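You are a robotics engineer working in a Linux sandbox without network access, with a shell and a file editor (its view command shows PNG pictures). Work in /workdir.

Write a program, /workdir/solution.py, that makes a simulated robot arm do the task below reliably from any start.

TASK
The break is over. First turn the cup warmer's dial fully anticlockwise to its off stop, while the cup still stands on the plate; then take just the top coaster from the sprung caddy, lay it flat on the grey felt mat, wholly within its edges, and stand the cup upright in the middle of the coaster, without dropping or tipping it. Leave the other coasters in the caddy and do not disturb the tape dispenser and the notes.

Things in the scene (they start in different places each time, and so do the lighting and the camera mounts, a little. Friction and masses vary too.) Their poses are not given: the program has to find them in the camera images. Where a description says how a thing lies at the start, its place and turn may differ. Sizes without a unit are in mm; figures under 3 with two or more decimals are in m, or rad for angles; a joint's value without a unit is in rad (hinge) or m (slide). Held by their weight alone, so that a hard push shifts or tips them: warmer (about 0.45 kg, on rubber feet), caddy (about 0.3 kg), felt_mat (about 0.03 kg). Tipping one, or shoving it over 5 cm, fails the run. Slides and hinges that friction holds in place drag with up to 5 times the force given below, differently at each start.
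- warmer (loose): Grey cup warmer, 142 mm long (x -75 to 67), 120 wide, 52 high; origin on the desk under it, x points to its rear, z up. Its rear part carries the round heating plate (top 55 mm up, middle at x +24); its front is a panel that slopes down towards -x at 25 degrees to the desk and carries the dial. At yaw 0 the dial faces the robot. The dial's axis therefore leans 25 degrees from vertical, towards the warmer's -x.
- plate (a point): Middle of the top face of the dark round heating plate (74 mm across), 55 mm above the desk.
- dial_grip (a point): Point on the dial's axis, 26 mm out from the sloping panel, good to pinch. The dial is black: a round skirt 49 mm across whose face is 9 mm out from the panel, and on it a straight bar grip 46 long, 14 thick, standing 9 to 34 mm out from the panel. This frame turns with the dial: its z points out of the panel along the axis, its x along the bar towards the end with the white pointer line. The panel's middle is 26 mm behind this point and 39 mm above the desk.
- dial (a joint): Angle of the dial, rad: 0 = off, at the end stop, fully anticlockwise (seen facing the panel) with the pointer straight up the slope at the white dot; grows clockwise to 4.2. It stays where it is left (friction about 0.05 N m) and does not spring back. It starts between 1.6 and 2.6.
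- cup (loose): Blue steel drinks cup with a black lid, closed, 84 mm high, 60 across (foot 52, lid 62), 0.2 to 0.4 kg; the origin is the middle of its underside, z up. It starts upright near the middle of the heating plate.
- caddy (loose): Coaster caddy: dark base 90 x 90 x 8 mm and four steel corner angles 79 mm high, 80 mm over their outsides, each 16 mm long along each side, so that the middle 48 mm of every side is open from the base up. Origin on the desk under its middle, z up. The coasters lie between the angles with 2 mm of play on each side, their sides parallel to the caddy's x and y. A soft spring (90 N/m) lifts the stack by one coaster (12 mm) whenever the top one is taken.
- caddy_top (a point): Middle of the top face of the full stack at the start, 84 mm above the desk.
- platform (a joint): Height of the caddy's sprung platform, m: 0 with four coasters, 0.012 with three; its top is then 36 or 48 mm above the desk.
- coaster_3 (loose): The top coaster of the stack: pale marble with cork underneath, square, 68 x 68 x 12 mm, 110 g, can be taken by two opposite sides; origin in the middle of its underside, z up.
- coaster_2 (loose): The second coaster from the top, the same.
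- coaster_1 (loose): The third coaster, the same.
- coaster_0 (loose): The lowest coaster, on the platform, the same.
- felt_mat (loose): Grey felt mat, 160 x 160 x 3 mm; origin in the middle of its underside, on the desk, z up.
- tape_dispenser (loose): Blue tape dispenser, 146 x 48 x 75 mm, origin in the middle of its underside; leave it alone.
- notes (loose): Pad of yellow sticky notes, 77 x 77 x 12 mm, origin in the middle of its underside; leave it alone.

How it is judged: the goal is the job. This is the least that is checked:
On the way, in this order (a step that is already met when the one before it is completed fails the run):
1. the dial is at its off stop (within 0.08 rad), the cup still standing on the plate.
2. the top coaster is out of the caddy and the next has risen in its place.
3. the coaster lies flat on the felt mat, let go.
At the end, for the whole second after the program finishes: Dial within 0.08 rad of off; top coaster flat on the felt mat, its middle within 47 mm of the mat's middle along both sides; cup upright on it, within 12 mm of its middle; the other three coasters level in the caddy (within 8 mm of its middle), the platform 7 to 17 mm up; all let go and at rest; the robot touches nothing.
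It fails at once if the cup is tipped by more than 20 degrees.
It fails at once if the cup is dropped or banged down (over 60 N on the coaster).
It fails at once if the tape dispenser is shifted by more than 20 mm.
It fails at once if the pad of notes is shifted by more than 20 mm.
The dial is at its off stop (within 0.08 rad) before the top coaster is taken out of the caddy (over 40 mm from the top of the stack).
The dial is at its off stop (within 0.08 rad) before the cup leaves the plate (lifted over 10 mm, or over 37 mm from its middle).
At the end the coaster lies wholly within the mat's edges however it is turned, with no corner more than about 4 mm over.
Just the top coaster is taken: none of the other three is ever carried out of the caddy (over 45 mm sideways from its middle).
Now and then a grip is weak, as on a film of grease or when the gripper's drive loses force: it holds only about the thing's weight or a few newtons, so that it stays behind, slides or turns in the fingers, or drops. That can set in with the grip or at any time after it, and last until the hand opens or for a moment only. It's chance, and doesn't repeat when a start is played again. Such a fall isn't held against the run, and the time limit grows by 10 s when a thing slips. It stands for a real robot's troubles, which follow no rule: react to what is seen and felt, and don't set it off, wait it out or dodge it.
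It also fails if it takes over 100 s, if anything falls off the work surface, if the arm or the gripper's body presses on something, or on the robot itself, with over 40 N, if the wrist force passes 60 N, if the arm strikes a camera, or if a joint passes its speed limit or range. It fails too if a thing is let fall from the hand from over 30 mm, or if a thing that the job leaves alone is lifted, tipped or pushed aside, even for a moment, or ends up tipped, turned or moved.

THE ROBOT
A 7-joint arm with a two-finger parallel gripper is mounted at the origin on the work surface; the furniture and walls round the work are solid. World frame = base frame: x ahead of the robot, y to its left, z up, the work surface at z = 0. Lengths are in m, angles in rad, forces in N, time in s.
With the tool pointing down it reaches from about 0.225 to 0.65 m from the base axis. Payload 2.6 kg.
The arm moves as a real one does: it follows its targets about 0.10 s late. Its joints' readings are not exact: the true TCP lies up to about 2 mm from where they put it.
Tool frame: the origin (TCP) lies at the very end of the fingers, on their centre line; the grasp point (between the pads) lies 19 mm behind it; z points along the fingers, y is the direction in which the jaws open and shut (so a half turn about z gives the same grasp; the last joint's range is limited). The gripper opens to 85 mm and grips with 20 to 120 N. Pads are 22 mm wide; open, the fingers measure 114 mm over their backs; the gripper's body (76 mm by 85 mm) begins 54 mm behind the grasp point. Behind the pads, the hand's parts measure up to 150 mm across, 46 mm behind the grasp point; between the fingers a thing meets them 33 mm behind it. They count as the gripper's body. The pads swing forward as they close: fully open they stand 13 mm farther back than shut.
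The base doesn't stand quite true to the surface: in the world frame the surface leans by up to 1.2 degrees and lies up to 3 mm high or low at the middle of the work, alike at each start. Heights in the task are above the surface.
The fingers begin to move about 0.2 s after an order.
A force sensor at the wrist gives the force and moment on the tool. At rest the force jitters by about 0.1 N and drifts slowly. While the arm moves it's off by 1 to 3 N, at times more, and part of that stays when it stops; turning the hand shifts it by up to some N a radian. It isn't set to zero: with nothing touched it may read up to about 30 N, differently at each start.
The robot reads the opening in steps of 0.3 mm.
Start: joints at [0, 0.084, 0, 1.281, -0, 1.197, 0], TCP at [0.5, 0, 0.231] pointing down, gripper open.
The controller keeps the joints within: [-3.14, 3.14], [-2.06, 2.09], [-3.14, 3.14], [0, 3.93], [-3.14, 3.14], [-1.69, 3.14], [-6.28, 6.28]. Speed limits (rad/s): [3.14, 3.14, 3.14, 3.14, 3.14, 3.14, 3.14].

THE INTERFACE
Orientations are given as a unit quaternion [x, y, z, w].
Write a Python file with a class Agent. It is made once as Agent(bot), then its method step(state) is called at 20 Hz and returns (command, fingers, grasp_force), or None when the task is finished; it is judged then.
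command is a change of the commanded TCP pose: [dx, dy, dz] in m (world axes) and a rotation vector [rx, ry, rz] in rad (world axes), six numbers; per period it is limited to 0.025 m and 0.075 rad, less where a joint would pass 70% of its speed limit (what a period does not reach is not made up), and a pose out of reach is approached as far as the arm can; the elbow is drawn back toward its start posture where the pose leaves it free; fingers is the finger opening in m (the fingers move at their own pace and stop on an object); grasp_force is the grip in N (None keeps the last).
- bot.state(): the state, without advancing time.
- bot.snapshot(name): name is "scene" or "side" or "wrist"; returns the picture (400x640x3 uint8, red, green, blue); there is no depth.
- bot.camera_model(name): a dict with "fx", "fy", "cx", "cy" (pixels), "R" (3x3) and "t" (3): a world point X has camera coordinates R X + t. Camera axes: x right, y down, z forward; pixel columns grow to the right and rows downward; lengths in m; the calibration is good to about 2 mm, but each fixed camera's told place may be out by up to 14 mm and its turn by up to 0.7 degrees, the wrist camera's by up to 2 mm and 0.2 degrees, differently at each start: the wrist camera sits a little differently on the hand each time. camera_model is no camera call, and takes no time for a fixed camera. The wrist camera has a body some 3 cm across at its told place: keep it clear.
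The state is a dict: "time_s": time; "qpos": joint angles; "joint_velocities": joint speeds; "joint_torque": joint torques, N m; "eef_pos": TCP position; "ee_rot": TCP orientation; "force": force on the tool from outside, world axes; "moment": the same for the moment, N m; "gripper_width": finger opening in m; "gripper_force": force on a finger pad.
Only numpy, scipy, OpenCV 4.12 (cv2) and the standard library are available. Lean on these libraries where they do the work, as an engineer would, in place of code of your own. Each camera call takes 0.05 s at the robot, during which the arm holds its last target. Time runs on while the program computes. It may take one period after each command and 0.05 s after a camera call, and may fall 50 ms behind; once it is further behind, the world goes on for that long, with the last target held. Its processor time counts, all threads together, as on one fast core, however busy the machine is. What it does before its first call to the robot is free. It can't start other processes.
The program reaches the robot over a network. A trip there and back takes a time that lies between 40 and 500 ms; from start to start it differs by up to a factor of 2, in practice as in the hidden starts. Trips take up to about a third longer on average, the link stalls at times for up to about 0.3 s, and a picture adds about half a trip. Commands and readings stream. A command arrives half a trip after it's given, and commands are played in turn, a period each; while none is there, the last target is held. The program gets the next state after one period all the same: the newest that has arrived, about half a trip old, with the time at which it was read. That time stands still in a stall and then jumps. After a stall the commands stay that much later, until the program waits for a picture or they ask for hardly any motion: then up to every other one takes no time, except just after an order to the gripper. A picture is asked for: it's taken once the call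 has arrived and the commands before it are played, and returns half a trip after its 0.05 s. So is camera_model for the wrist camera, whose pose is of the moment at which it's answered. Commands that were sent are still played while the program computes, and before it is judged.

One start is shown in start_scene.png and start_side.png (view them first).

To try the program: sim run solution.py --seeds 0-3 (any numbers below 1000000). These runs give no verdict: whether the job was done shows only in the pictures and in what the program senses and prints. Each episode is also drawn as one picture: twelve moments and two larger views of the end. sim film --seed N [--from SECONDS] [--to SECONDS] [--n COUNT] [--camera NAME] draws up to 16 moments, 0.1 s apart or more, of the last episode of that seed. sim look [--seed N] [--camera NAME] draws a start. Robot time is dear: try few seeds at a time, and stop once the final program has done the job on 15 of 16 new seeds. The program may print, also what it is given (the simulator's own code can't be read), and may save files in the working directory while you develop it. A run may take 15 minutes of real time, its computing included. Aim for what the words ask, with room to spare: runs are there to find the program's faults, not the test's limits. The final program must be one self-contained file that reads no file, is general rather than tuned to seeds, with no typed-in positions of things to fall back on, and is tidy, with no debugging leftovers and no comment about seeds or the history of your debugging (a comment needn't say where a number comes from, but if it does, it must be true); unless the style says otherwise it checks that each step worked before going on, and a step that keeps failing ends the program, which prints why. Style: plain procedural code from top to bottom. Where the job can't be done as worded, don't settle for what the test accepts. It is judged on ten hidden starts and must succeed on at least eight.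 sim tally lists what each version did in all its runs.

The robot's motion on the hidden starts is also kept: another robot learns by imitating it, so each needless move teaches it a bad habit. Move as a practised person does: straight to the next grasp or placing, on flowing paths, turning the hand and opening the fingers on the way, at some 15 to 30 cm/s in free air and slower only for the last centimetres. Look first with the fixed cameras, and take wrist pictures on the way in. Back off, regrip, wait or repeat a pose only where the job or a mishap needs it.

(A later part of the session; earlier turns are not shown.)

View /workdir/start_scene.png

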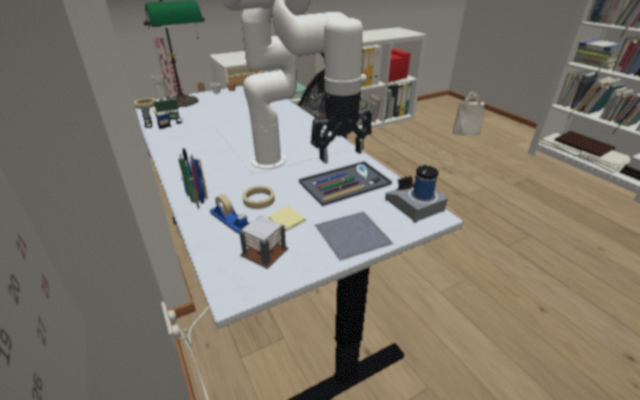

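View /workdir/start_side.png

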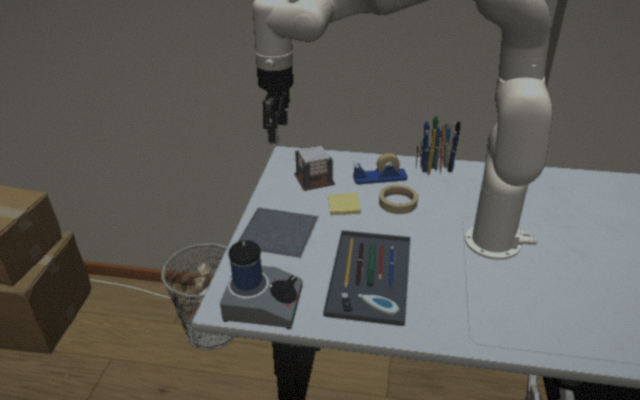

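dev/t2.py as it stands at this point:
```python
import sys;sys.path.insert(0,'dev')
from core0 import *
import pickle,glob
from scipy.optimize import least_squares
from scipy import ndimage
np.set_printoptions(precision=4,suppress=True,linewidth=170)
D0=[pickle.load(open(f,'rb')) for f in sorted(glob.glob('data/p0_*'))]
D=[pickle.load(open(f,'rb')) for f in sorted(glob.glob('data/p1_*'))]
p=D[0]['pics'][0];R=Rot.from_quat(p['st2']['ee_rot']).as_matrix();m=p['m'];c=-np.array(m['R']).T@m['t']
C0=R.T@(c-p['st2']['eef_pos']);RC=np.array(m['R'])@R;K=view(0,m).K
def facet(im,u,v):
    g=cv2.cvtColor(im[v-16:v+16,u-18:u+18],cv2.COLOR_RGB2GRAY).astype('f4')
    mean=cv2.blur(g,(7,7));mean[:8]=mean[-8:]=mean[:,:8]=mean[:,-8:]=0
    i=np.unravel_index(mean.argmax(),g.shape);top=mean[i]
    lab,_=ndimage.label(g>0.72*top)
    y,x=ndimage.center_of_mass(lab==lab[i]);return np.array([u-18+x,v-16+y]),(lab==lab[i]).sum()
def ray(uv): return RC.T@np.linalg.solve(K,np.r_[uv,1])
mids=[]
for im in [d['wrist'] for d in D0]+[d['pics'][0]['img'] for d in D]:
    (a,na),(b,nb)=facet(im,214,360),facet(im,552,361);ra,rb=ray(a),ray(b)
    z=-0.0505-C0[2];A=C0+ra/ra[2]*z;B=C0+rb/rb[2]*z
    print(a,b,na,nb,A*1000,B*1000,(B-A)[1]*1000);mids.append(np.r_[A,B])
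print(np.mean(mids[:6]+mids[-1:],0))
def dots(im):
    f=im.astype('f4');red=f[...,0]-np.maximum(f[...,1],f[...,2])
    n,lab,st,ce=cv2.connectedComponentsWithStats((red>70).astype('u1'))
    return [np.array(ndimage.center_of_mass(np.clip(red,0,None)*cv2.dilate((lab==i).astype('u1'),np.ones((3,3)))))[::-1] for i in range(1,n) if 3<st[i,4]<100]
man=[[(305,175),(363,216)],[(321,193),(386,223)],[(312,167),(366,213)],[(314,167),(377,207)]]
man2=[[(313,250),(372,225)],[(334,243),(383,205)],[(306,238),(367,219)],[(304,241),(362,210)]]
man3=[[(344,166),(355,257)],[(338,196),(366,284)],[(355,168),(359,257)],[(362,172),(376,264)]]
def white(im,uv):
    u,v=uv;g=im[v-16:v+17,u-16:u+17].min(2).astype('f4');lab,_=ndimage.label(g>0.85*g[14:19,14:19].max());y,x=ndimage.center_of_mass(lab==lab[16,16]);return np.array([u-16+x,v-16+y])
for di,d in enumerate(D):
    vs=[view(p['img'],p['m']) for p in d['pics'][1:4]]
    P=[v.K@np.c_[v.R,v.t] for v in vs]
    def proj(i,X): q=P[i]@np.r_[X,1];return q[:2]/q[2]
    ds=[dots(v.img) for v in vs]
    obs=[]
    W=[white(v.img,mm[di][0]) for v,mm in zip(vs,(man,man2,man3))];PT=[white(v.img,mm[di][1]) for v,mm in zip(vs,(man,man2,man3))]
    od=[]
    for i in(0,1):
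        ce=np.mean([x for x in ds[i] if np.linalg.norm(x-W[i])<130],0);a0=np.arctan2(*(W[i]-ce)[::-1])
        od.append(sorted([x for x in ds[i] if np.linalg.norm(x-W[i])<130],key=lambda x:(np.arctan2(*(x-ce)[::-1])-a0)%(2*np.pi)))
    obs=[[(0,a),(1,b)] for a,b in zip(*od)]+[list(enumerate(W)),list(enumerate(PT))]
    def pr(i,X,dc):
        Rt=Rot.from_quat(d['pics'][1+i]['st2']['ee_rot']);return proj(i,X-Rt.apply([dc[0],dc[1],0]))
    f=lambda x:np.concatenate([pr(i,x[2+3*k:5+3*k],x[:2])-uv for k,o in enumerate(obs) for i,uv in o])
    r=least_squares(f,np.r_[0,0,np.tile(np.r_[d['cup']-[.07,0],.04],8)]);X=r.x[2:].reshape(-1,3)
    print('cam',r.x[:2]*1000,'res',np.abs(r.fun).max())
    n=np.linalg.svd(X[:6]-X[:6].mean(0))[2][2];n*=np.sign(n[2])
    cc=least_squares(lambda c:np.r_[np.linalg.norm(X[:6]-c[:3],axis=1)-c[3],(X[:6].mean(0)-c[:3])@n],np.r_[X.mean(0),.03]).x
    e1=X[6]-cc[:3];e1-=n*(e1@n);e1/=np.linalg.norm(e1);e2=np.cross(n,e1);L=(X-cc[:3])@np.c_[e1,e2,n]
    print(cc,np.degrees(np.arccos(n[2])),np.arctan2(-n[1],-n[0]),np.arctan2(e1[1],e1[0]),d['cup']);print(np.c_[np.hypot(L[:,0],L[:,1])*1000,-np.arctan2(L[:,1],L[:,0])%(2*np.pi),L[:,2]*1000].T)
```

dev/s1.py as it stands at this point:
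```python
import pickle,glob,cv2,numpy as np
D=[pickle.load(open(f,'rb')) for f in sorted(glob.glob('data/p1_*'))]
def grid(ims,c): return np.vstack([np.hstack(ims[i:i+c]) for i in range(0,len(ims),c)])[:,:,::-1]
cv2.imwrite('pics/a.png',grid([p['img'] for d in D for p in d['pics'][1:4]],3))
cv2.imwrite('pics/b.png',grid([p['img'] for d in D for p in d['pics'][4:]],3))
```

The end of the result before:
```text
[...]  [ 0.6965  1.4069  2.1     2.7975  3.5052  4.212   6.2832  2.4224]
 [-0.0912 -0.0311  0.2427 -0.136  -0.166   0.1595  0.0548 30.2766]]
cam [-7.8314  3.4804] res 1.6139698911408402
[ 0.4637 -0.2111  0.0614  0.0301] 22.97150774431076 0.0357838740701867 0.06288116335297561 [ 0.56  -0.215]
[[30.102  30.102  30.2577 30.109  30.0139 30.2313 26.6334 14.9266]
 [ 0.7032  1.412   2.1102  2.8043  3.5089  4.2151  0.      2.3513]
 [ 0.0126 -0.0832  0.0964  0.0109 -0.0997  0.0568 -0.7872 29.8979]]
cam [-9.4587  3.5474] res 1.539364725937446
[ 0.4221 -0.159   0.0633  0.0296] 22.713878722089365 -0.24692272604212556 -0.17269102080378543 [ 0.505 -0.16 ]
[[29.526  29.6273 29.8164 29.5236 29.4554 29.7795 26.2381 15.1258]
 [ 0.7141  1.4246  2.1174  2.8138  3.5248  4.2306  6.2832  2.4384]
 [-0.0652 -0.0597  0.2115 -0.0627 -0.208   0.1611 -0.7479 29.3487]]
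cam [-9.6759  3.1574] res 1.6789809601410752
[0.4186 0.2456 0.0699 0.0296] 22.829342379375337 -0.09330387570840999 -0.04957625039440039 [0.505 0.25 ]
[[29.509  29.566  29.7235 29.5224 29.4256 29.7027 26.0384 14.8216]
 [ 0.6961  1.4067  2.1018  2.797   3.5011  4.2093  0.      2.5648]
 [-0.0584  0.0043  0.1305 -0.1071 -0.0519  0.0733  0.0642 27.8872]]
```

```bash
cd /workdir; cat > dev/t3.py <<'E'
src=open('dev/t2.py').read()
exec(src[:src.index('for di,d in')].replace('    print(a,b,na','    0 and print(a,b,na'))
# straightness of the desk edge
for d in D0[:2]:
    g=d['wrist'][20:60,5:500,2].astype('f4');gr=np.diff(cv2.blur(g,(9,1)),axis=0);y=gr.argmax(0);x=np.arange(len(y))
    ys=[(gr[yy-1:yy+2,i].clip(0)*np.arange(yy-1,yy+2)).sum()/gr[yy-1:yy+2,i].clip(0).sum() for i,yy in enumerate(y)]
    print('edge',np.polyfit((x-315)/320,ys,2))
OB=[]
for di,d in enumerate(D):
    vs=[view(p['img'],p['m']) for p in d['pics'][1:4]]
    ds=[dots(v.img) for v in vs]
    W=[white(v.img,mm[di][0]) for v,mm in zip(vs,(man,man2,man3))];PT=[white(v.img,mm[di][1]) for v,mm in zip(vs,(man,man2,man3))]
    o=[]
    for i in(0,1):
        ce=np.mean([x for x in ds[i] if np.linalg.norm(x-W[i])<130],0);a0=np.arctan2(*(W[i]-ce)[::-1])
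        o+=[(i,k+1,x) for k,x in enumerate(sorted([x for x in ds[i] if np.linalg.norm(x-W[i])<130],key=lambda x:(np.arctan2(*(x-ce)[::-1])-a0)%(2*np.pi)))]
    o+=[(i,0,w) for i,w in enumerate(W)]+[(i,7,w) for i,w in enumerate(PT)]
    OB.append((o,[facet(d['pics'][0]['img'],214,360)[0],facet(d['pics'][0]['img'],552,361)[0]]))
FA=np.array([[.009,-.0468,-.0505],[.009,.0459,-.0505]])
def res(x,free):
    rr,rw,hw,rp,hp,tx,ty,fs,dcx,dcy,k1=x[:11];out=[]
    def pj(Xt,s):
        q=Rot.from_rotvec(s[3:6]).apply(RC@(Xt-C0-s[:3]));q=q[:2]/q[2];return q*(1+k1*q@q)*K[0,0]*(1+fs)+K[:2,2]+[dcx,dcy]
    for di,d in enumerate(D):
        s=x[11+11*di:22+11*di];Rw=Rot.from_rotvec([tx,ty,0])*Rot.from_euler('ZY',[s[9],-np.radians(25)])
        for i,k,uv in OB[di][0]:
            r,a,h=(rw,0,hw) if k==0 else (rp,s[10],hp) if k==7 else (rr,.7*k,0)
            X=s[6:9]+Rw.apply([r*np.cos(a),-r*np.sin(a),h]);st=d['pics'][1+i]['st2']
            out+=list((pj(Rot.from_quat(st['ee_rot']).inv().apply(X-st['eef_pos']),s)-uv)/.3)
        for F,uv in zip(FA,OB[di][1]): out+=list((pj(F,s)-uv)/.7)
        out+=list(s[:3]/.0015)+list(s[3:6]/.002)
    out+=[fs/free,dcx/free/400,dcy/free/400,k1/free,tx/.015,ty/.015]
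    return np.array(out)
x0=np.r_[.033,.029,0,.016,.034,0,0,0,0,0,0,np.concatenate([np.r_[np.zeros(6),d['cup']-[.07,0],.04,0,2.4] for d in D])]
for free in(1e-5,.03):
    r=least_squares(res,x0,args=(free,),x_scale='jac');print(r.cost,np.abs(r.fun).max(),r.x[:11]);print(r.x[11:].reshape(4,-1))
E
python3 dev/t3.py
```

```text
[ 0.0092 -0.0468 -0.0505  0.0089  0.0459 -0.0505]
edge [ 0.0215 -1.938  17.1338]
edge [ 0.045  -2.6156 16.4276]
809.7326857999989 10.814794706498486 [ 0.0326  0.0283 -0.0007  0.0153  0.0325  0.0082 -0.0011  0.     -0.0004 -0.0004  0.    ]
[[-0.0011 -0.0006  0.0006  0.0117 -0.0077  0.0011  0.4648  0.1364  0.0495 -0.0934  2.4331]
 [-0.0004  0.0003  0.0022  0.0077 -0.0076 -0.0008  0.4707 -0.2106  0.0453  0.0547  2.3128]
 [-0.0002  0.0002 -0.0002  0.0094 -0.0066  0.0004  0.4308 -0.1586  0.0462 -0.1918  2.4104]
 [-0.0003 -0.0001  0.0029  0.0083 -0.0058  0.0001  0.429   0.2454  0.049  -0.0496  2.5459]]
594.8988284014121 8.917314147868751 [ 0.0328  0.0288 -0.001   0.0152  0.0311  0.0147 -0.0012 -0.0167 -3.086  -9.7707  0.0937]
[[ 0.0017 -0.0005 -0.0014  0.0025 -0.0008 -0.0011  0.4623  0.1363  0.0541 -0.0932  2.4435]
 [ 0.0025  0.0003 -0.0001 -0.0024 -0.001  -0.003   0.4682 -0.2107  0.0495  0.0544  2.3205]
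 [ 0.0026  0.0003 -0.0022  0.0003  0.0003 -0.0016  0.4282 -0.1587  0.0509 -0.1913  2.4234]
 [ 0.0026  0.      0.0007 -0.0004  0.0012 -0.0022  0.4263  0.2453  0.0538 -0.0497  2.5533]]
```

```bash
cd /workdir; cat >> dev/t3.py <<'E'
r=least_squares(res,x0,args=(1e-5,),x_scale='jac')
k=0
for di in range(2):
    for i,kk,uv in OB[di][0]: print(i,kk,uv.round(1),r.fun[k:k+2]*.3);k+=2
    print(r.fun[k:k+10]);k+=10
E
python3 dev/t3.py | tail -40
```

```text
 [ 0.0026  0.0003 -0.0022  0.0003  0.0003 -0.0016  0.4282 -0.1587  0.0509 -0.1913  2.4234]
 [ 0.0026  0.      0.0007 -0.0004  0.0012 -0.0022  0.4263  0.2453  0.0538 -0.0497  2.5533]]
0 1 [328.5 152.6] [-0.1103  0.4342]
0 2 [362.8 157.6] [-0.1071  0.3028]
0 3 [384.4 182.4] [-0.0784  0.2407]
0 4 [383.3 213.7] [0.1782 0.3251]
0 5 [361.9 236.9] [0.1738 0.3414]
0 6 [330.4 242.6] [0.0983 0.2585]
1 1 [298.  218.1] [-0.426  -0.1294]
1 2 [317.5 184.9] [-0.4155 -0.1144]
1 3 [356.  170.9] [-0.1429 -0.1682]
1 4 [393.8 183.8] [-0.0076 -0.1531]
1 5 [411.5 216.2] [ 0.0389 -0.1257]
1 6 [401.9 251.2] [ 0.092  -0.2372]
0 0 [304.9 174.6] [-0.3696 -0.3157]
1 0 [312.9 249.2] [-1.0791 -0.3835]
2 0 [343.6 165.7] [-0.4461  1.0228]
0 7 [364.2 215.7] [1.0552 1.8287]
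1 7 [370.9 225. ] [1.447  0.7608]
2 7 [354.3 265.9] [ 1.6612 -3.2317]
[-5.0864  1.5164 -2.3128 -1.6642 -0.7483 -0.3731  0.4264  5.8423 -3.834   0.5496]
0 1 [341.4 167.5] [-0.2099  0.3858]
0 2 [376.1 167.5] [-0.2694  0.4009]
0 3 [401.1 189.1] [-0.382   0.2745]
0 4 [404.5 220.7] [-0.2786  0.2218]
0 5 [386.2 247.2] [-0.2081  0.1088]
0 6 [355.3 257.4] [-0.1852 -0.0235]
1 1 [314.6 212.7] [-0.286  -0.0724]
1 2 [329.7 176.1] [-0.2977 -0.1072]
1 3 [367.  156.6] [-0.1297 -0.0932]
1 4 [407.8 165.2] [ 0.0351 -0.1094]
1 5 [431.1 197. ] [ 0.0674 -0.0602]
1 6 [426.4 235.2] [ 0.0694 -0.1135]
0 0 [320.9 192.7] [-0.6519 -0.3262]
1 0 [333.7 243.5] [-0.8021 -0.2721]
2 0 [338.3 195.9] [-0.1366  1.3062]
0 7 [386.3 221.6] [1.4514 1.6441]
1 7 [382.7 205.8] [1.9861 0.4762]
2 7 [365.7 293. ] [ 2.3478 -3.1473]
[-7.4484  0.8905 -3.8718 -0.9573 -0.2434  0.1682  1.4639  3.8555 -3.785  -0.4195]
```

```bash
cd /workdir; sed -i 's/for i,w in enumerate(PT)\]/for i,w in enumerate(PT[:2])]/' dev/t3.py; python3 dev/t3.py | head -34
```

```text
[ 0.0092 -0.0468 -0.0505  0.0089  0.0459 -0.0505]
edge [ 0.0215 -1.938  17.1338]
edge [ 0.045  -2.6156 16.4276]
40.351981990989124 2.8000923000943585 [ 0.0334  0.0285  0.0003  0.0151  0.032   0.0048 -0.0069 -0.     -0.0002 -0.      0.    ]
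[[-0.0014 -0.0006 -0.0007  0.0024 -0.0027  0.0011  0.4683  0.1369  0.0444 -0.098   2.4009]
 [-0.0006 -0.0002  0.0009 -0.0009 -0.0043 -0.0003  0.4736 -0.2102  0.0406  0.0528  2.2602]
 [-0.0006  0.0001 -0.0016  0.     -0.0021  0.0003  0.4343 -0.1583  0.0411 -0.1968  2.3767]
 [-0.0004 -0.0008  0.0016  0.0004 -0.0038 -0.0002  0.4318  0.2455  0.045  -0.0524  2.4873]]
22.630540572518566 2.3173657536921155 [ 0.0334  0.0286  0.0002  0.015   0.0317  0.0068 -0.0063 -0.0038 -1.5833 -1.7385  0.0276]
[[-0.0007 -0.0006 -0.0013  0.0021  0.0006  0.0007  0.4675  0.1368  0.0458 -0.0974  2.4066]
 [ 0.0001 -0.0002  0.0002 -0.0015 -0.001  -0.0008  0.4728 -0.2103  0.0419  0.053   2.2659]
 [ 0.0002  0.0001 -0.0022 -0.0003  0.0012 -0.0001  0.4335 -0.1583  0.0425 -0.196   2.3826]
 [ 0.0004 -0.0008  0.0009  0.0002 -0.0006 -0.0008  0.4309  0.2454  0.0465 -0.0519  2.4918]]
0 1 [328.5 152.6] [-0.0838  0.0709]
0 2 [362.8 157.6] [-0.0515  0.0056]
0 3 [384.4 182.4] [-0.0174  0.0307]
0 4 [383.3 213.7] [0.2092 0.1842]
0 5 [361.9 236.9] [0.1497 0.2132]
0 6 [330.4 242.6] [0.0262 0.0773]
1 1 [298.  218.1] [-0.0263 -0.0626]
1 2 [317.5 184.9] [-0.0363  0.0031]
1 3 [356.  170.9] [0.0435 0.0096]
1 4 [393.8 183.8] [-0.0525  0.0076]
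1 5 [411.5 216.2] [-0.0954 -0.0249]
1 6 [401.9 251.2] [ 0.0239 -0.1525]
0 0 [304.9 174.6] [0.2252 0.2529]
1 0 [312.9 249.2] [0.0455 0.0024]
2 0 [343.6 165.7] [ 0.2656 -0.5008]
0 7 [364.2 215.7] [-0.2696 -0.014 ]
1 7 [370.9 225. ] [ 0.0242 -0.0137]
[-0.6283  1.3249 -0.6273 -0.9655 -0.9521 -0.4041 -0.4697  1.2052 -1.3509  0.5701]
0 1 [341.4 167.5] [-0.2122  0.0021]
0 2 [376.1 167.5] [-0.1674  0.0174]
0 3 [401.1 189.1] [-0.1924 -0.0258]
```

```bash
cd /workdir; cat > dev/vis.py <<'E'
from types import SimpleNamespace

import cv2
import numpy as np
from scipy import ndimage
from scipy.optimize import least_squares
from scipy.spatial.transform import Rotation as Rot

UP = np.array([0.0, 0.0, 1.0])
PANEL_LEAN = np.radians(25)
RED_DOT_ANGLES = 0.7 * np.arange(1, 7)
RED_DOT_RADIUS, WHITE_DOT_RADIUS = 0.0334, 0.0285
DOT_HEIGHT, POINTER_HEIGHT = 0.002, 0.034
PAD_FACETS = np.array([[0.009, -0.0468, -0.0505], [0.009, 0.0459, -0.0505]])


def make_view(image, model):
    K = np.array([[model["fx"], 0, model["cx"] - 0.5], [0, model["fy"], model["cy"] - 0.5], [0, 0, 1]])
    return SimpleNamespace(image=image, K=K, R=np.array(model["R"]), t=np.array(model["t"]))


def project(view, points):
    p = (points @ view.R.T + view.t) @ view.K.T
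    return p[..., :2] / p[..., 2:]


def sample(layer, pixels):
    pixels = pixels.astype(np.float32)
    return cv2.remap(layer, pixels[..., 0], pixels[..., 1], cv2.INTER_LINEAR, borderMode=cv2.BORDER_REPLICATE)


def plan_view(view, layer, corner, cell, shape, axes=np.eye(3)):
    """Resample a picture on a plane through corner; rows run along its x and columns along its y."""
    H = view.K @ np.column_stack([view.R @ axes[:, 1] * cell, view.R @ axes[:, 0] * cell, view.R @ corner + view.t])
    return cv2.warpPerspective(layer, H, shape[::-1], flags=cv2.INTER_LINEAR | cv2.WARP_INVERSE_MAP,
                               borderMode=cv2.BORDER_REPLICATE)


def ring(radius, angles, z=0.0):
    return np.stack([radius * np.cos(angles), radius * np.sin(angles), np.full(np.shape(angles), z)], -1)


def square(side, z=0.0):
    return ring(side / np.sqrt(2), np.pi / 4 + np.pi / 2 * np.arange(4), z)


def yawed(angle):
    return Rot.from_rotvec(angle * UP)


def mount_error(view):
    """How far the wrist camera sits from its told place. view is in the tool frame, fingers open."""
    grey = cv2.cvtColor(view.image, cv2.COLOR_RGB2GRAY).astype(np.float32)
    seen = []
    for u, v in project(view, PAD_FACETS).round().astype(int):
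        patch = grey[v - 18:v + 19, u - 20:u + 21]
        core = cv2.blur(patch, (7, 7))[9:-9, 9:-9]
        row, col = np.unravel_index(core.argmax(), core.shape)
        labels, _ = ndimage.label(patch > 0.72 * core.max())
        facet = labels == labels[row + 9, col + 9]
        if not 80 < facet.sum() < 260:
            return np.zeros(3)
        seen.append(np.array(ndimage.center_of_mass(facet))[::-1] + [u - 20, v - 18])
    error = least_squares(lambda e: (project(view, PAD_FACETS - e) - seen).ravel(), np.zeros(3), x_scale=1e-3).x
    return error if np.abs(error).max() < 0.004 else np.zeros(3)


def log_grey(view):
    return np.log(cv2.cvtColor(view.image, cv2.COLOR_RGB2GRAY).astype(np.float32) + 20)


def search_outline(view, layer, outline, near, reach, cell, yaws, avoid=None):
    """Best place and yaw near a point for a level outline that is brighter in layer than its surroundings."""
    half = int(np.linalg.norm(outline[:, :2], axis=1).max() / cell) + 4
    span = int(reach / cell)

    def gradient(picture):
        picture = cv2.GaussianBlur(picture, (0, 0), 1.2)
        return np.dstack([cv2.Sobel(picture, cv2.CV_32F, 1, 0), cv2.Sobel(picture, cv2.CV_32F, 0, 1)])

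    size = 2 * (span + half) + 1
    edges = gradient(plan_view(view, layer, near - (span + half) * cell * np.array([1, 1, 0]), cell, (size, size)))
    edges /= np.linalg.norm(edges, axis=2, keepdims=True) + 0.25
    places = near[:2] + cell * (np.moveaxis(np.indices((2 * span + 1,) * 2), 0, -1) - span)
    allowed = 1 if avoid is None else np.linalg.norm(places - avoid[0][:2], axis=2) > avoid[1]
    best = (-np.inf, None)
    for yaw in yaws:
        mask = np.zeros((2 * half + 1,) * 2, np.uint8)
        corners = (yawed(yaw).apply(outline)[:, 1::-1] / cell + half) * 16
        cv2.fillConvexPoly(mask, corners.round().astype(np.int32), 255, cv2.LINE_8, 4)
        score = cv2.matchTemplate(edges, gradient(mask.astype(np.float32)), cv2.TM_CCORR) * allowed
        peak = np.unravel_index(score.argmax(), score.shape)
        if score[peak] > best[0]:
            best = (score[peak], np.r_[places[peak], near[2], yaw])
    return best[1]


def fit_outline(view, layer, model, pose, height_doubt, lean_doubt=0.01):
    """Fit the silhouette of a convex model, brighter in layer than its surroundings, to the picture's edges."""
    start = np.r_[pose, 0, 0]
    doubt = np.array([0.05, 0.05, height_doubt, 0.3, lean_doubt, lean_doubt])

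    def placed(x, points):
        return (Rot.from_rotvec([x[4], x[5], 0]) * yawed(x[3])).apply(points) + x[:3]

    x = start
    for reach in (8, 4, 2.5):
        hull = model[cv2.convexHull(project(view, placed(x, model)).astype(np.float32), returnPoints=False)[:, 0]]
        share = np.linspace(0, 1, max(3, 100 // len(hull) + 2))[1:-1, None, None]
        points = (hull * (1 - share) + np.roll(hull, -1, 0) * share).reshape(-1, 3)
        corners = project(view, placed(x, hull))
        along = np.tile(np.roll(corners, -1, 0) - corners, (len(share), 1))
        along /= np.linalg.norm(along, axis=1, keepdims=True)
        outward = along @ [[0, -1], [1, 0]]
        pixels = project(view, placed(x, points))
        offsets = np.arange(-reach - 1, reach + 1.1, 0.25)
        rays = pixels[:, None] + offsets[:, None] * outward[:, None]
        profile = np.mean([sample(layer, rays + side * along[:, None]) for side in (-1, 0, 1)], axis=0)
        drop = -ndimage.gaussian_filter1d(profile, 2.5, axis=1, order=1) * 4
        peak = (np.minimum(drop, 0.05) + 0.1 * drop - 0.02 * np.abs(offsets) / reach).argmax(1)
        around = np.abs(offsets - offsets[peak, None]) < 1.1
        peak = (drop * around).argmax(1)
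        strength = drop[np.arange(len(peak)), peak]
        found = (strength > 0.015) & (np.abs(offsets[peak]) <= reach)
        edge = pixels + offsets[peak, None] * outward

        def misfit(x):
            return ((project(view, placed(x, points)) - edge) * outward).sum(1)

        x = least_squares(lambda x: np.r_[misfit(x) * found, 0.5 * (x - start) / doubt], x, loss="soft_l1" if reach > 4 else "cauchy",
                          f_scale=0.7, x_scale=doubt, max_nfev=8).x
    agree = found & (np.abs(misfit(x)) < 1.0)
    return SimpleNamespace(pos=x[:3], yaw=x[3], lean=x[4:], support=agree.mean(), dbg=(edge, agree))


def panel_frame(yaw):
    """The dial's panel: x up the slope, z along the dial's axis."""
    return Rot.from_euler("ZY", [yaw, -PANEL_LEAN])


def find_dial(view, near, yaws):
    """Middle of the panel, yaw of the warmer and angle of the dial, from the dots and the pointer line."""
    image = view.image.astype(np.float32)
    red = np.clip(image[..., 0] - image[..., 1:].max(2) * 1.5, 0, None)
    count, labels, stats, _ = cv2.connectedComponentsWithStats((red > 20).astype(np.uint8))
    small = [i for i in range(1, count) if 3 <= stats[i, cv2.CC_STAT_AREA] <= 120]
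    spots = np.array(ndimage.center_of_mass(red, labels, small)).reshape(-1, 2)[:, ::-1]
    spots = spots[np.linalg.norm(spots - project(view, near), axis=1) < 170]
    if len(spots) < 4:
        return None
    grey = cv2.cvtColor(image, cv2.COLOR_RGB2GRAY)
    bright = cv2.GaussianBlur(cv2.morphologyEx(grey, cv2.MORPH_TOPHAT, np.ones((13, 13))), (0, 0), 1.5)
    dots = np.vstack([ring(RED_DOT_RADIUS, -RED_DOT_ANGLES, DOT_HEIGHT), [WHITE_DOT_RADIUS, 0, DOT_HEIGHT]])

    def dot_pixels(x):
        return project(view, panel_frame(x[3]).apply(dots) + x[:3])

    best = (-1, None, None)
    for yaw in yaws:
        pixels = dot_pixels(np.r_[near, yaw])
        trials = pixels + (spots[:, None] - pixels[:6]).reshape(-1, 1, 2)
        gaps = np.linalg.norm(trials[:, :6, None] - spots, axis=3)
        score = np.clip(1 - gaps.min(2) / 8, 0, None).sum(1) + np.minimum(sample(bright, trials[:, 6:])[:, 0] / 40, 1)
        if score.max() > best[0]:
            best = (score.max(), yaw, gaps[score.argmax()])
    _, yaw, gaps = best
    seen = np.flatnonzero(gaps.min(1) < 7)
    if len(seen) < 4:
        return None
    fit = least_squares(lambda x: (dot_pixels(x)[seen] - spots[gaps.argmin(1)[seen]]).ravel(), np.r_[near, yaw],
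                        loss="soft_l1", f_scale=0.3, x_scale=[1e-3, 1e-3, 1e-3, 0.02])
    if np.median(np.abs(fit.fun)) > 0.6:
        return None
    centre, yaw = fit.x[:3], fit.x[3]

    cell, half = 0.0003, 70
    frame = panel_frame(yaw)
    corner = centre + frame.apply([-half * cell, -half * cell, POINTER_HEIGHT])
    top = plan_view(view, grey, corner, cell, (2 * half + 1,) * 2, frame.as_matrix())
    angles = np.arange(-0.5, 4.3, 0.03)
    radii = np.arange(0.010, 0.0201, 0.001)[:, None] / cell
    spokes = half + radii[..., None] * np.stack([-np.sin(angles), np.cos(angles)], -1)
    flank = 0.004 / cell * np.stack([np.cos(angles), np.sin(angles)], -1)
    contrast = (sample(top, spokes) - np.maximum(sample(top, spokes + flank), sample(top, spokes - flank))).mean(0)
    if contrast.max() < 40:
        return None
    angle = np.average(angles, weights=np.clip(contrast - 0.6 * contrast.max(), 0, None))
    return SimpleNamespace(pos=centre, yaw=yaw, angle=angle, dbg=(len(seen), np.abs(fit.fun).max(), contrast.max()))
E
cat > dev/t4.py <<'E'
import sys;sys.path.insert(0,'dev')
from vis import *
import pickle,glob,time
np.set_printoptions(precision=4,suppress=True,linewidth=170)
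D=[pickle.load(open(f,'rb')) for f in sorted(glob.glob('data/p1_*'))]
ims=[]
def show(v,f,n):
    im=v.image.copy();im=cv2.resize(im,None,fx=2,fy=2)
    for e,a in zip(*f.dbg): cv2.circle(im,tuple((e*2+.5).round().astype(int)),1,(0,255,0) if a else (255,0,0),-1)
    c=(project(v,f.pos)*2).astype(int).clip([200,200],[1080,600]);ims.append(im[c[1]-200:c[1]+200,c[0]-200:c[0]+200]);print(n,f.pos,round(f.yaw,3),f.lean,round(f.support,2),round(time.time()-t0,3))
A=np.arange(36)*np.pi/18
for d in D:
    p=d['pics'][0];v=make_view(p['img'],p['m']);R=Rot.from_quat(p['st2']['ee_rot']).as_matrix()
    v.t=v.t+v.R@p['st2']['eef_pos'];v.R=v.R@R;e=mount_error(v);v.t=v.t-v.R@e;print('mount',e)
    def V(i):
        p=d['pics'][i];R=Rot.from_quat(p['st']['ee_rot']).as_matrix();w=SimpleNamespace(image=p['img'],K=v.K,R=v.R@R.T);w.t=v.t-w.R@p['st']['eef_pos'];return w
    t0=time.time();w=V(0);L=-log_grey(w);s=search_outline(w,L,square(.16),np.r_[.5,0,.003],.18,.003,np.arange(-.78,.78,.06),(d['cup'],.1));show(w,fit_outline(w,L,square(.16),s,.01),'mat')
    for i in(1,2,3):
        t0=time.time();print(find_dial(V(i),np.r_[d['cup']-[.071,0],.039],np.arange(-1,1,.06)),time.time()-t0)
    for i in(1,4):
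        t0=time.time();w=V(i);L=-np.log(w.image.max(2).astype('f4')+20);s=search_outline(w,L,ring(.030,A),np.r_[d['cup'],.137],.04,.0015,[0]);show(w,fit_outline(w,L,np.vstack([ring(.029,A),ring(.031,A,-.008)]),s,.01),'cup')
    for i in(5,6):
        t0=time.time();w=V(i);L=log_grey(w);s=search_outline(w,L,square(.068),np.r_[d['cad'],.084],.04,.0015,np.arange(-.78,.78,.06));show(w,fit_outline(w,L,square(.068),s,.01),'coaster')
cv2.imwrite('pics/a.png',np.vstack([np.hstack(ims[i:i+5]) for i in range(0,20,5)])[:,:,::-1])
E
python3 dev/t4.py
```

View /workdir/pics/a.png

```text
mount [-0.0015 -0.0005 -0.0009]
mat [ 0.4969 -0.0413  0.0027] -0.127 [ 0.0013 -0.0075] 1.0 0.079
namespace(pos=array([0.4697, 0.1367, 0.0423]), yaw=np.float64(-0.10301566504227516), angle=np.float64(2.414404367405448), dbg=(6, np.float64(0.2889683313522369), np.float32(204.41942))) 0.02752542495727539
namespace(pos=array([0.469 , 0.1363, 0.043 ]), yaw=np.float64(-0.10197635789101903), angle=np.float64(2.4022266115231057), dbg=(6, np.float64(0.17453045592523608), np.float32(187.41948))) 0.024796247482299805
namespace(pos=array([0.469 , 0.1371, 0.0419]), yaw=np.float64(-0.10165382835995729), angle=np.float64(2.410493386688553), dbg=(5, np.float64(0.16732368952540355), np.float32(206.4308))) 0.024226665496826172
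cup [0.5413 0.131  0.1433] -0.005 [ 0.0171 -0.051 ] 0.91 0.019
cup [0.5181 0.1283 0.149 ] -0.043 [0.0029 0.0069] 0.28 0.02
coaster [ 0.4816 -0.2555  0.0923] -0.4 [0.0008 0.0021] 0.4 0.047
coaster [ 0.4495 -0.2807  0.0849] 0.008 [ 0.0062 -0.0054] 0.32 0.048
mount [-0.0003 -0.0001  0.0008]
mat [0.5107 0.0131 0.0039] 0.015 [ 0.004  -0.0053] 1.0 0.078
namespace(pos=array([ 0.4748, -0.2096,  0.0389]), yaw=np.float64(0.0498104297950905), angle=np.float64(2.280282778967225), dbg=(6, np.float64(0.2777768788983508), np.float32(185.41132))) 0.02676248550415039
namespace(pos=array([ 0.4748, -0.2106,  0.0393]), yaw=np.float64(0.049497702756899034), angle=np.float64(2.263254059236683), dbg=(6, np.float64(0.15214193392307607), np.float32(161.07448))) 0.02468252182006836
namespace(pos=array([ 0.4743, -0.209 ,  0.0388]), yaw=np.float64(0.04904404485688989), angle=np.float64(2.2665825490353), dbg=(6, np.float64(1.8311540151857457), np.float32(184.93689))) 0.024729251861572266
cup [ 0.5437 -0.2057  0.14  ] -0.033 [ 0.0214 -0.0374] 0.91 0.019
cup [ 0.5225 -0.217   0.1406] 0.104 [-0.0056 -0.0062] 0.33 0.019
coaster [0.4958 0.2973 0.0898] 0.009 [0.1771 0.0005] 0.44 0.049
coaster [0.4952 0.2761 0.0851] 0.162 [ 0.0034 -0.0116] 0.85 0.048
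mount [-0.0005  0.     -0.0016]
mat [0.4692 0.0698 0.0032] -0.002 [ 0.0051 -0.0085] 1.0 0.078
namespace(pos=array([ 0.4352, -0.1582,  0.0393]), yaw=np.float64(-0.20016234268390992), angle=np.float64(2.3792169361035835), dbg=(6, np.float64(0.20989622071391523), np.float32(185.84813))) 0.023807764053344727
namespace(pos=array([ 0.4353, -0.1587,  0.0396]), yaw=np.float64(-0.20113806682209534), angle=np.float64(2.375042569238143), dbg=(6, np.float64(0.10726637380565762), np.float32(189.89418))) 0.02505946159362793
namespace(pos=array([ 0.4348, -0.1577,  0.0391]), yaw=np.float64(-0.20019682167191838), angle=np.float64(2.374276510165153), dbg=(6, np.float64(1.6536373037321823), np.float32(183.67638))) 0.024498939514160156
cup [ 0.505 -0.17   0.14 ] -0.071 [ 0.0127 -0.0431] 0.91 0.019
cup [ 0.5062 -0.1708  0.141 ] -0.033 [ 0.0008 -0.0007] 0.87 0.019
coaster [0.475  0.2718 0.0857] -0.011 [0.0032 0.0051] 0.78 0.048
coaster [0.4747 0.2738 0.0859] -0.009 [0.0046 0.0007] 0.63 0.047
mount [-0.0002 -0.0006  0.0015]
mat [0.4857 0.0029 0.0031] 0.183 [ 0.0012 -0.0033] 1.0 0.077
namespace(pos=array([0.4331, 0.2457, 0.0435]), yaw=np.float64(-0.05605545643585381), angle=np.float64(2.497031542071259), dbg=(6, np.float64(0.21859279176572954), np.float32(210.10399))) 0.02569127082824707
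namespace(pos=array([0.4328, 0.2449, 0.0438]), yaw=np.float64(-0.05465442571476146), angle=np.float64(2.4905335582038215), dbg=(6, np.float64(0.17517494090665764), np.float32(197.15167))) 0.025817155838012695
namespace(pos=array([0.4324, 0.246 , 0.0428]), yaw=np.float64(-0.054658824714405266), angle=np.float64(2.4932000358483792), dbg=(5, np.float64(0.1880548698548523), np.float32(211.04799))) 0.025298118591308594
cup [0.5085 0.2444 0.1368] 0.029 [-0.0025  0.0048] 0.57 0.019
cup [0.5067 0.2422 0.1446] 0.021 [-0.0041  0.008 ] 0.84 0.019
coaster [ 0.496  -0.283   0.0876] -0.333 [-0.0063 -0.0036] 0.75 0.049
coaster [ 0.4962 -0.2817  0.0878] -0.334 [-0.0066 -0.0137] 0.75 0.05
```

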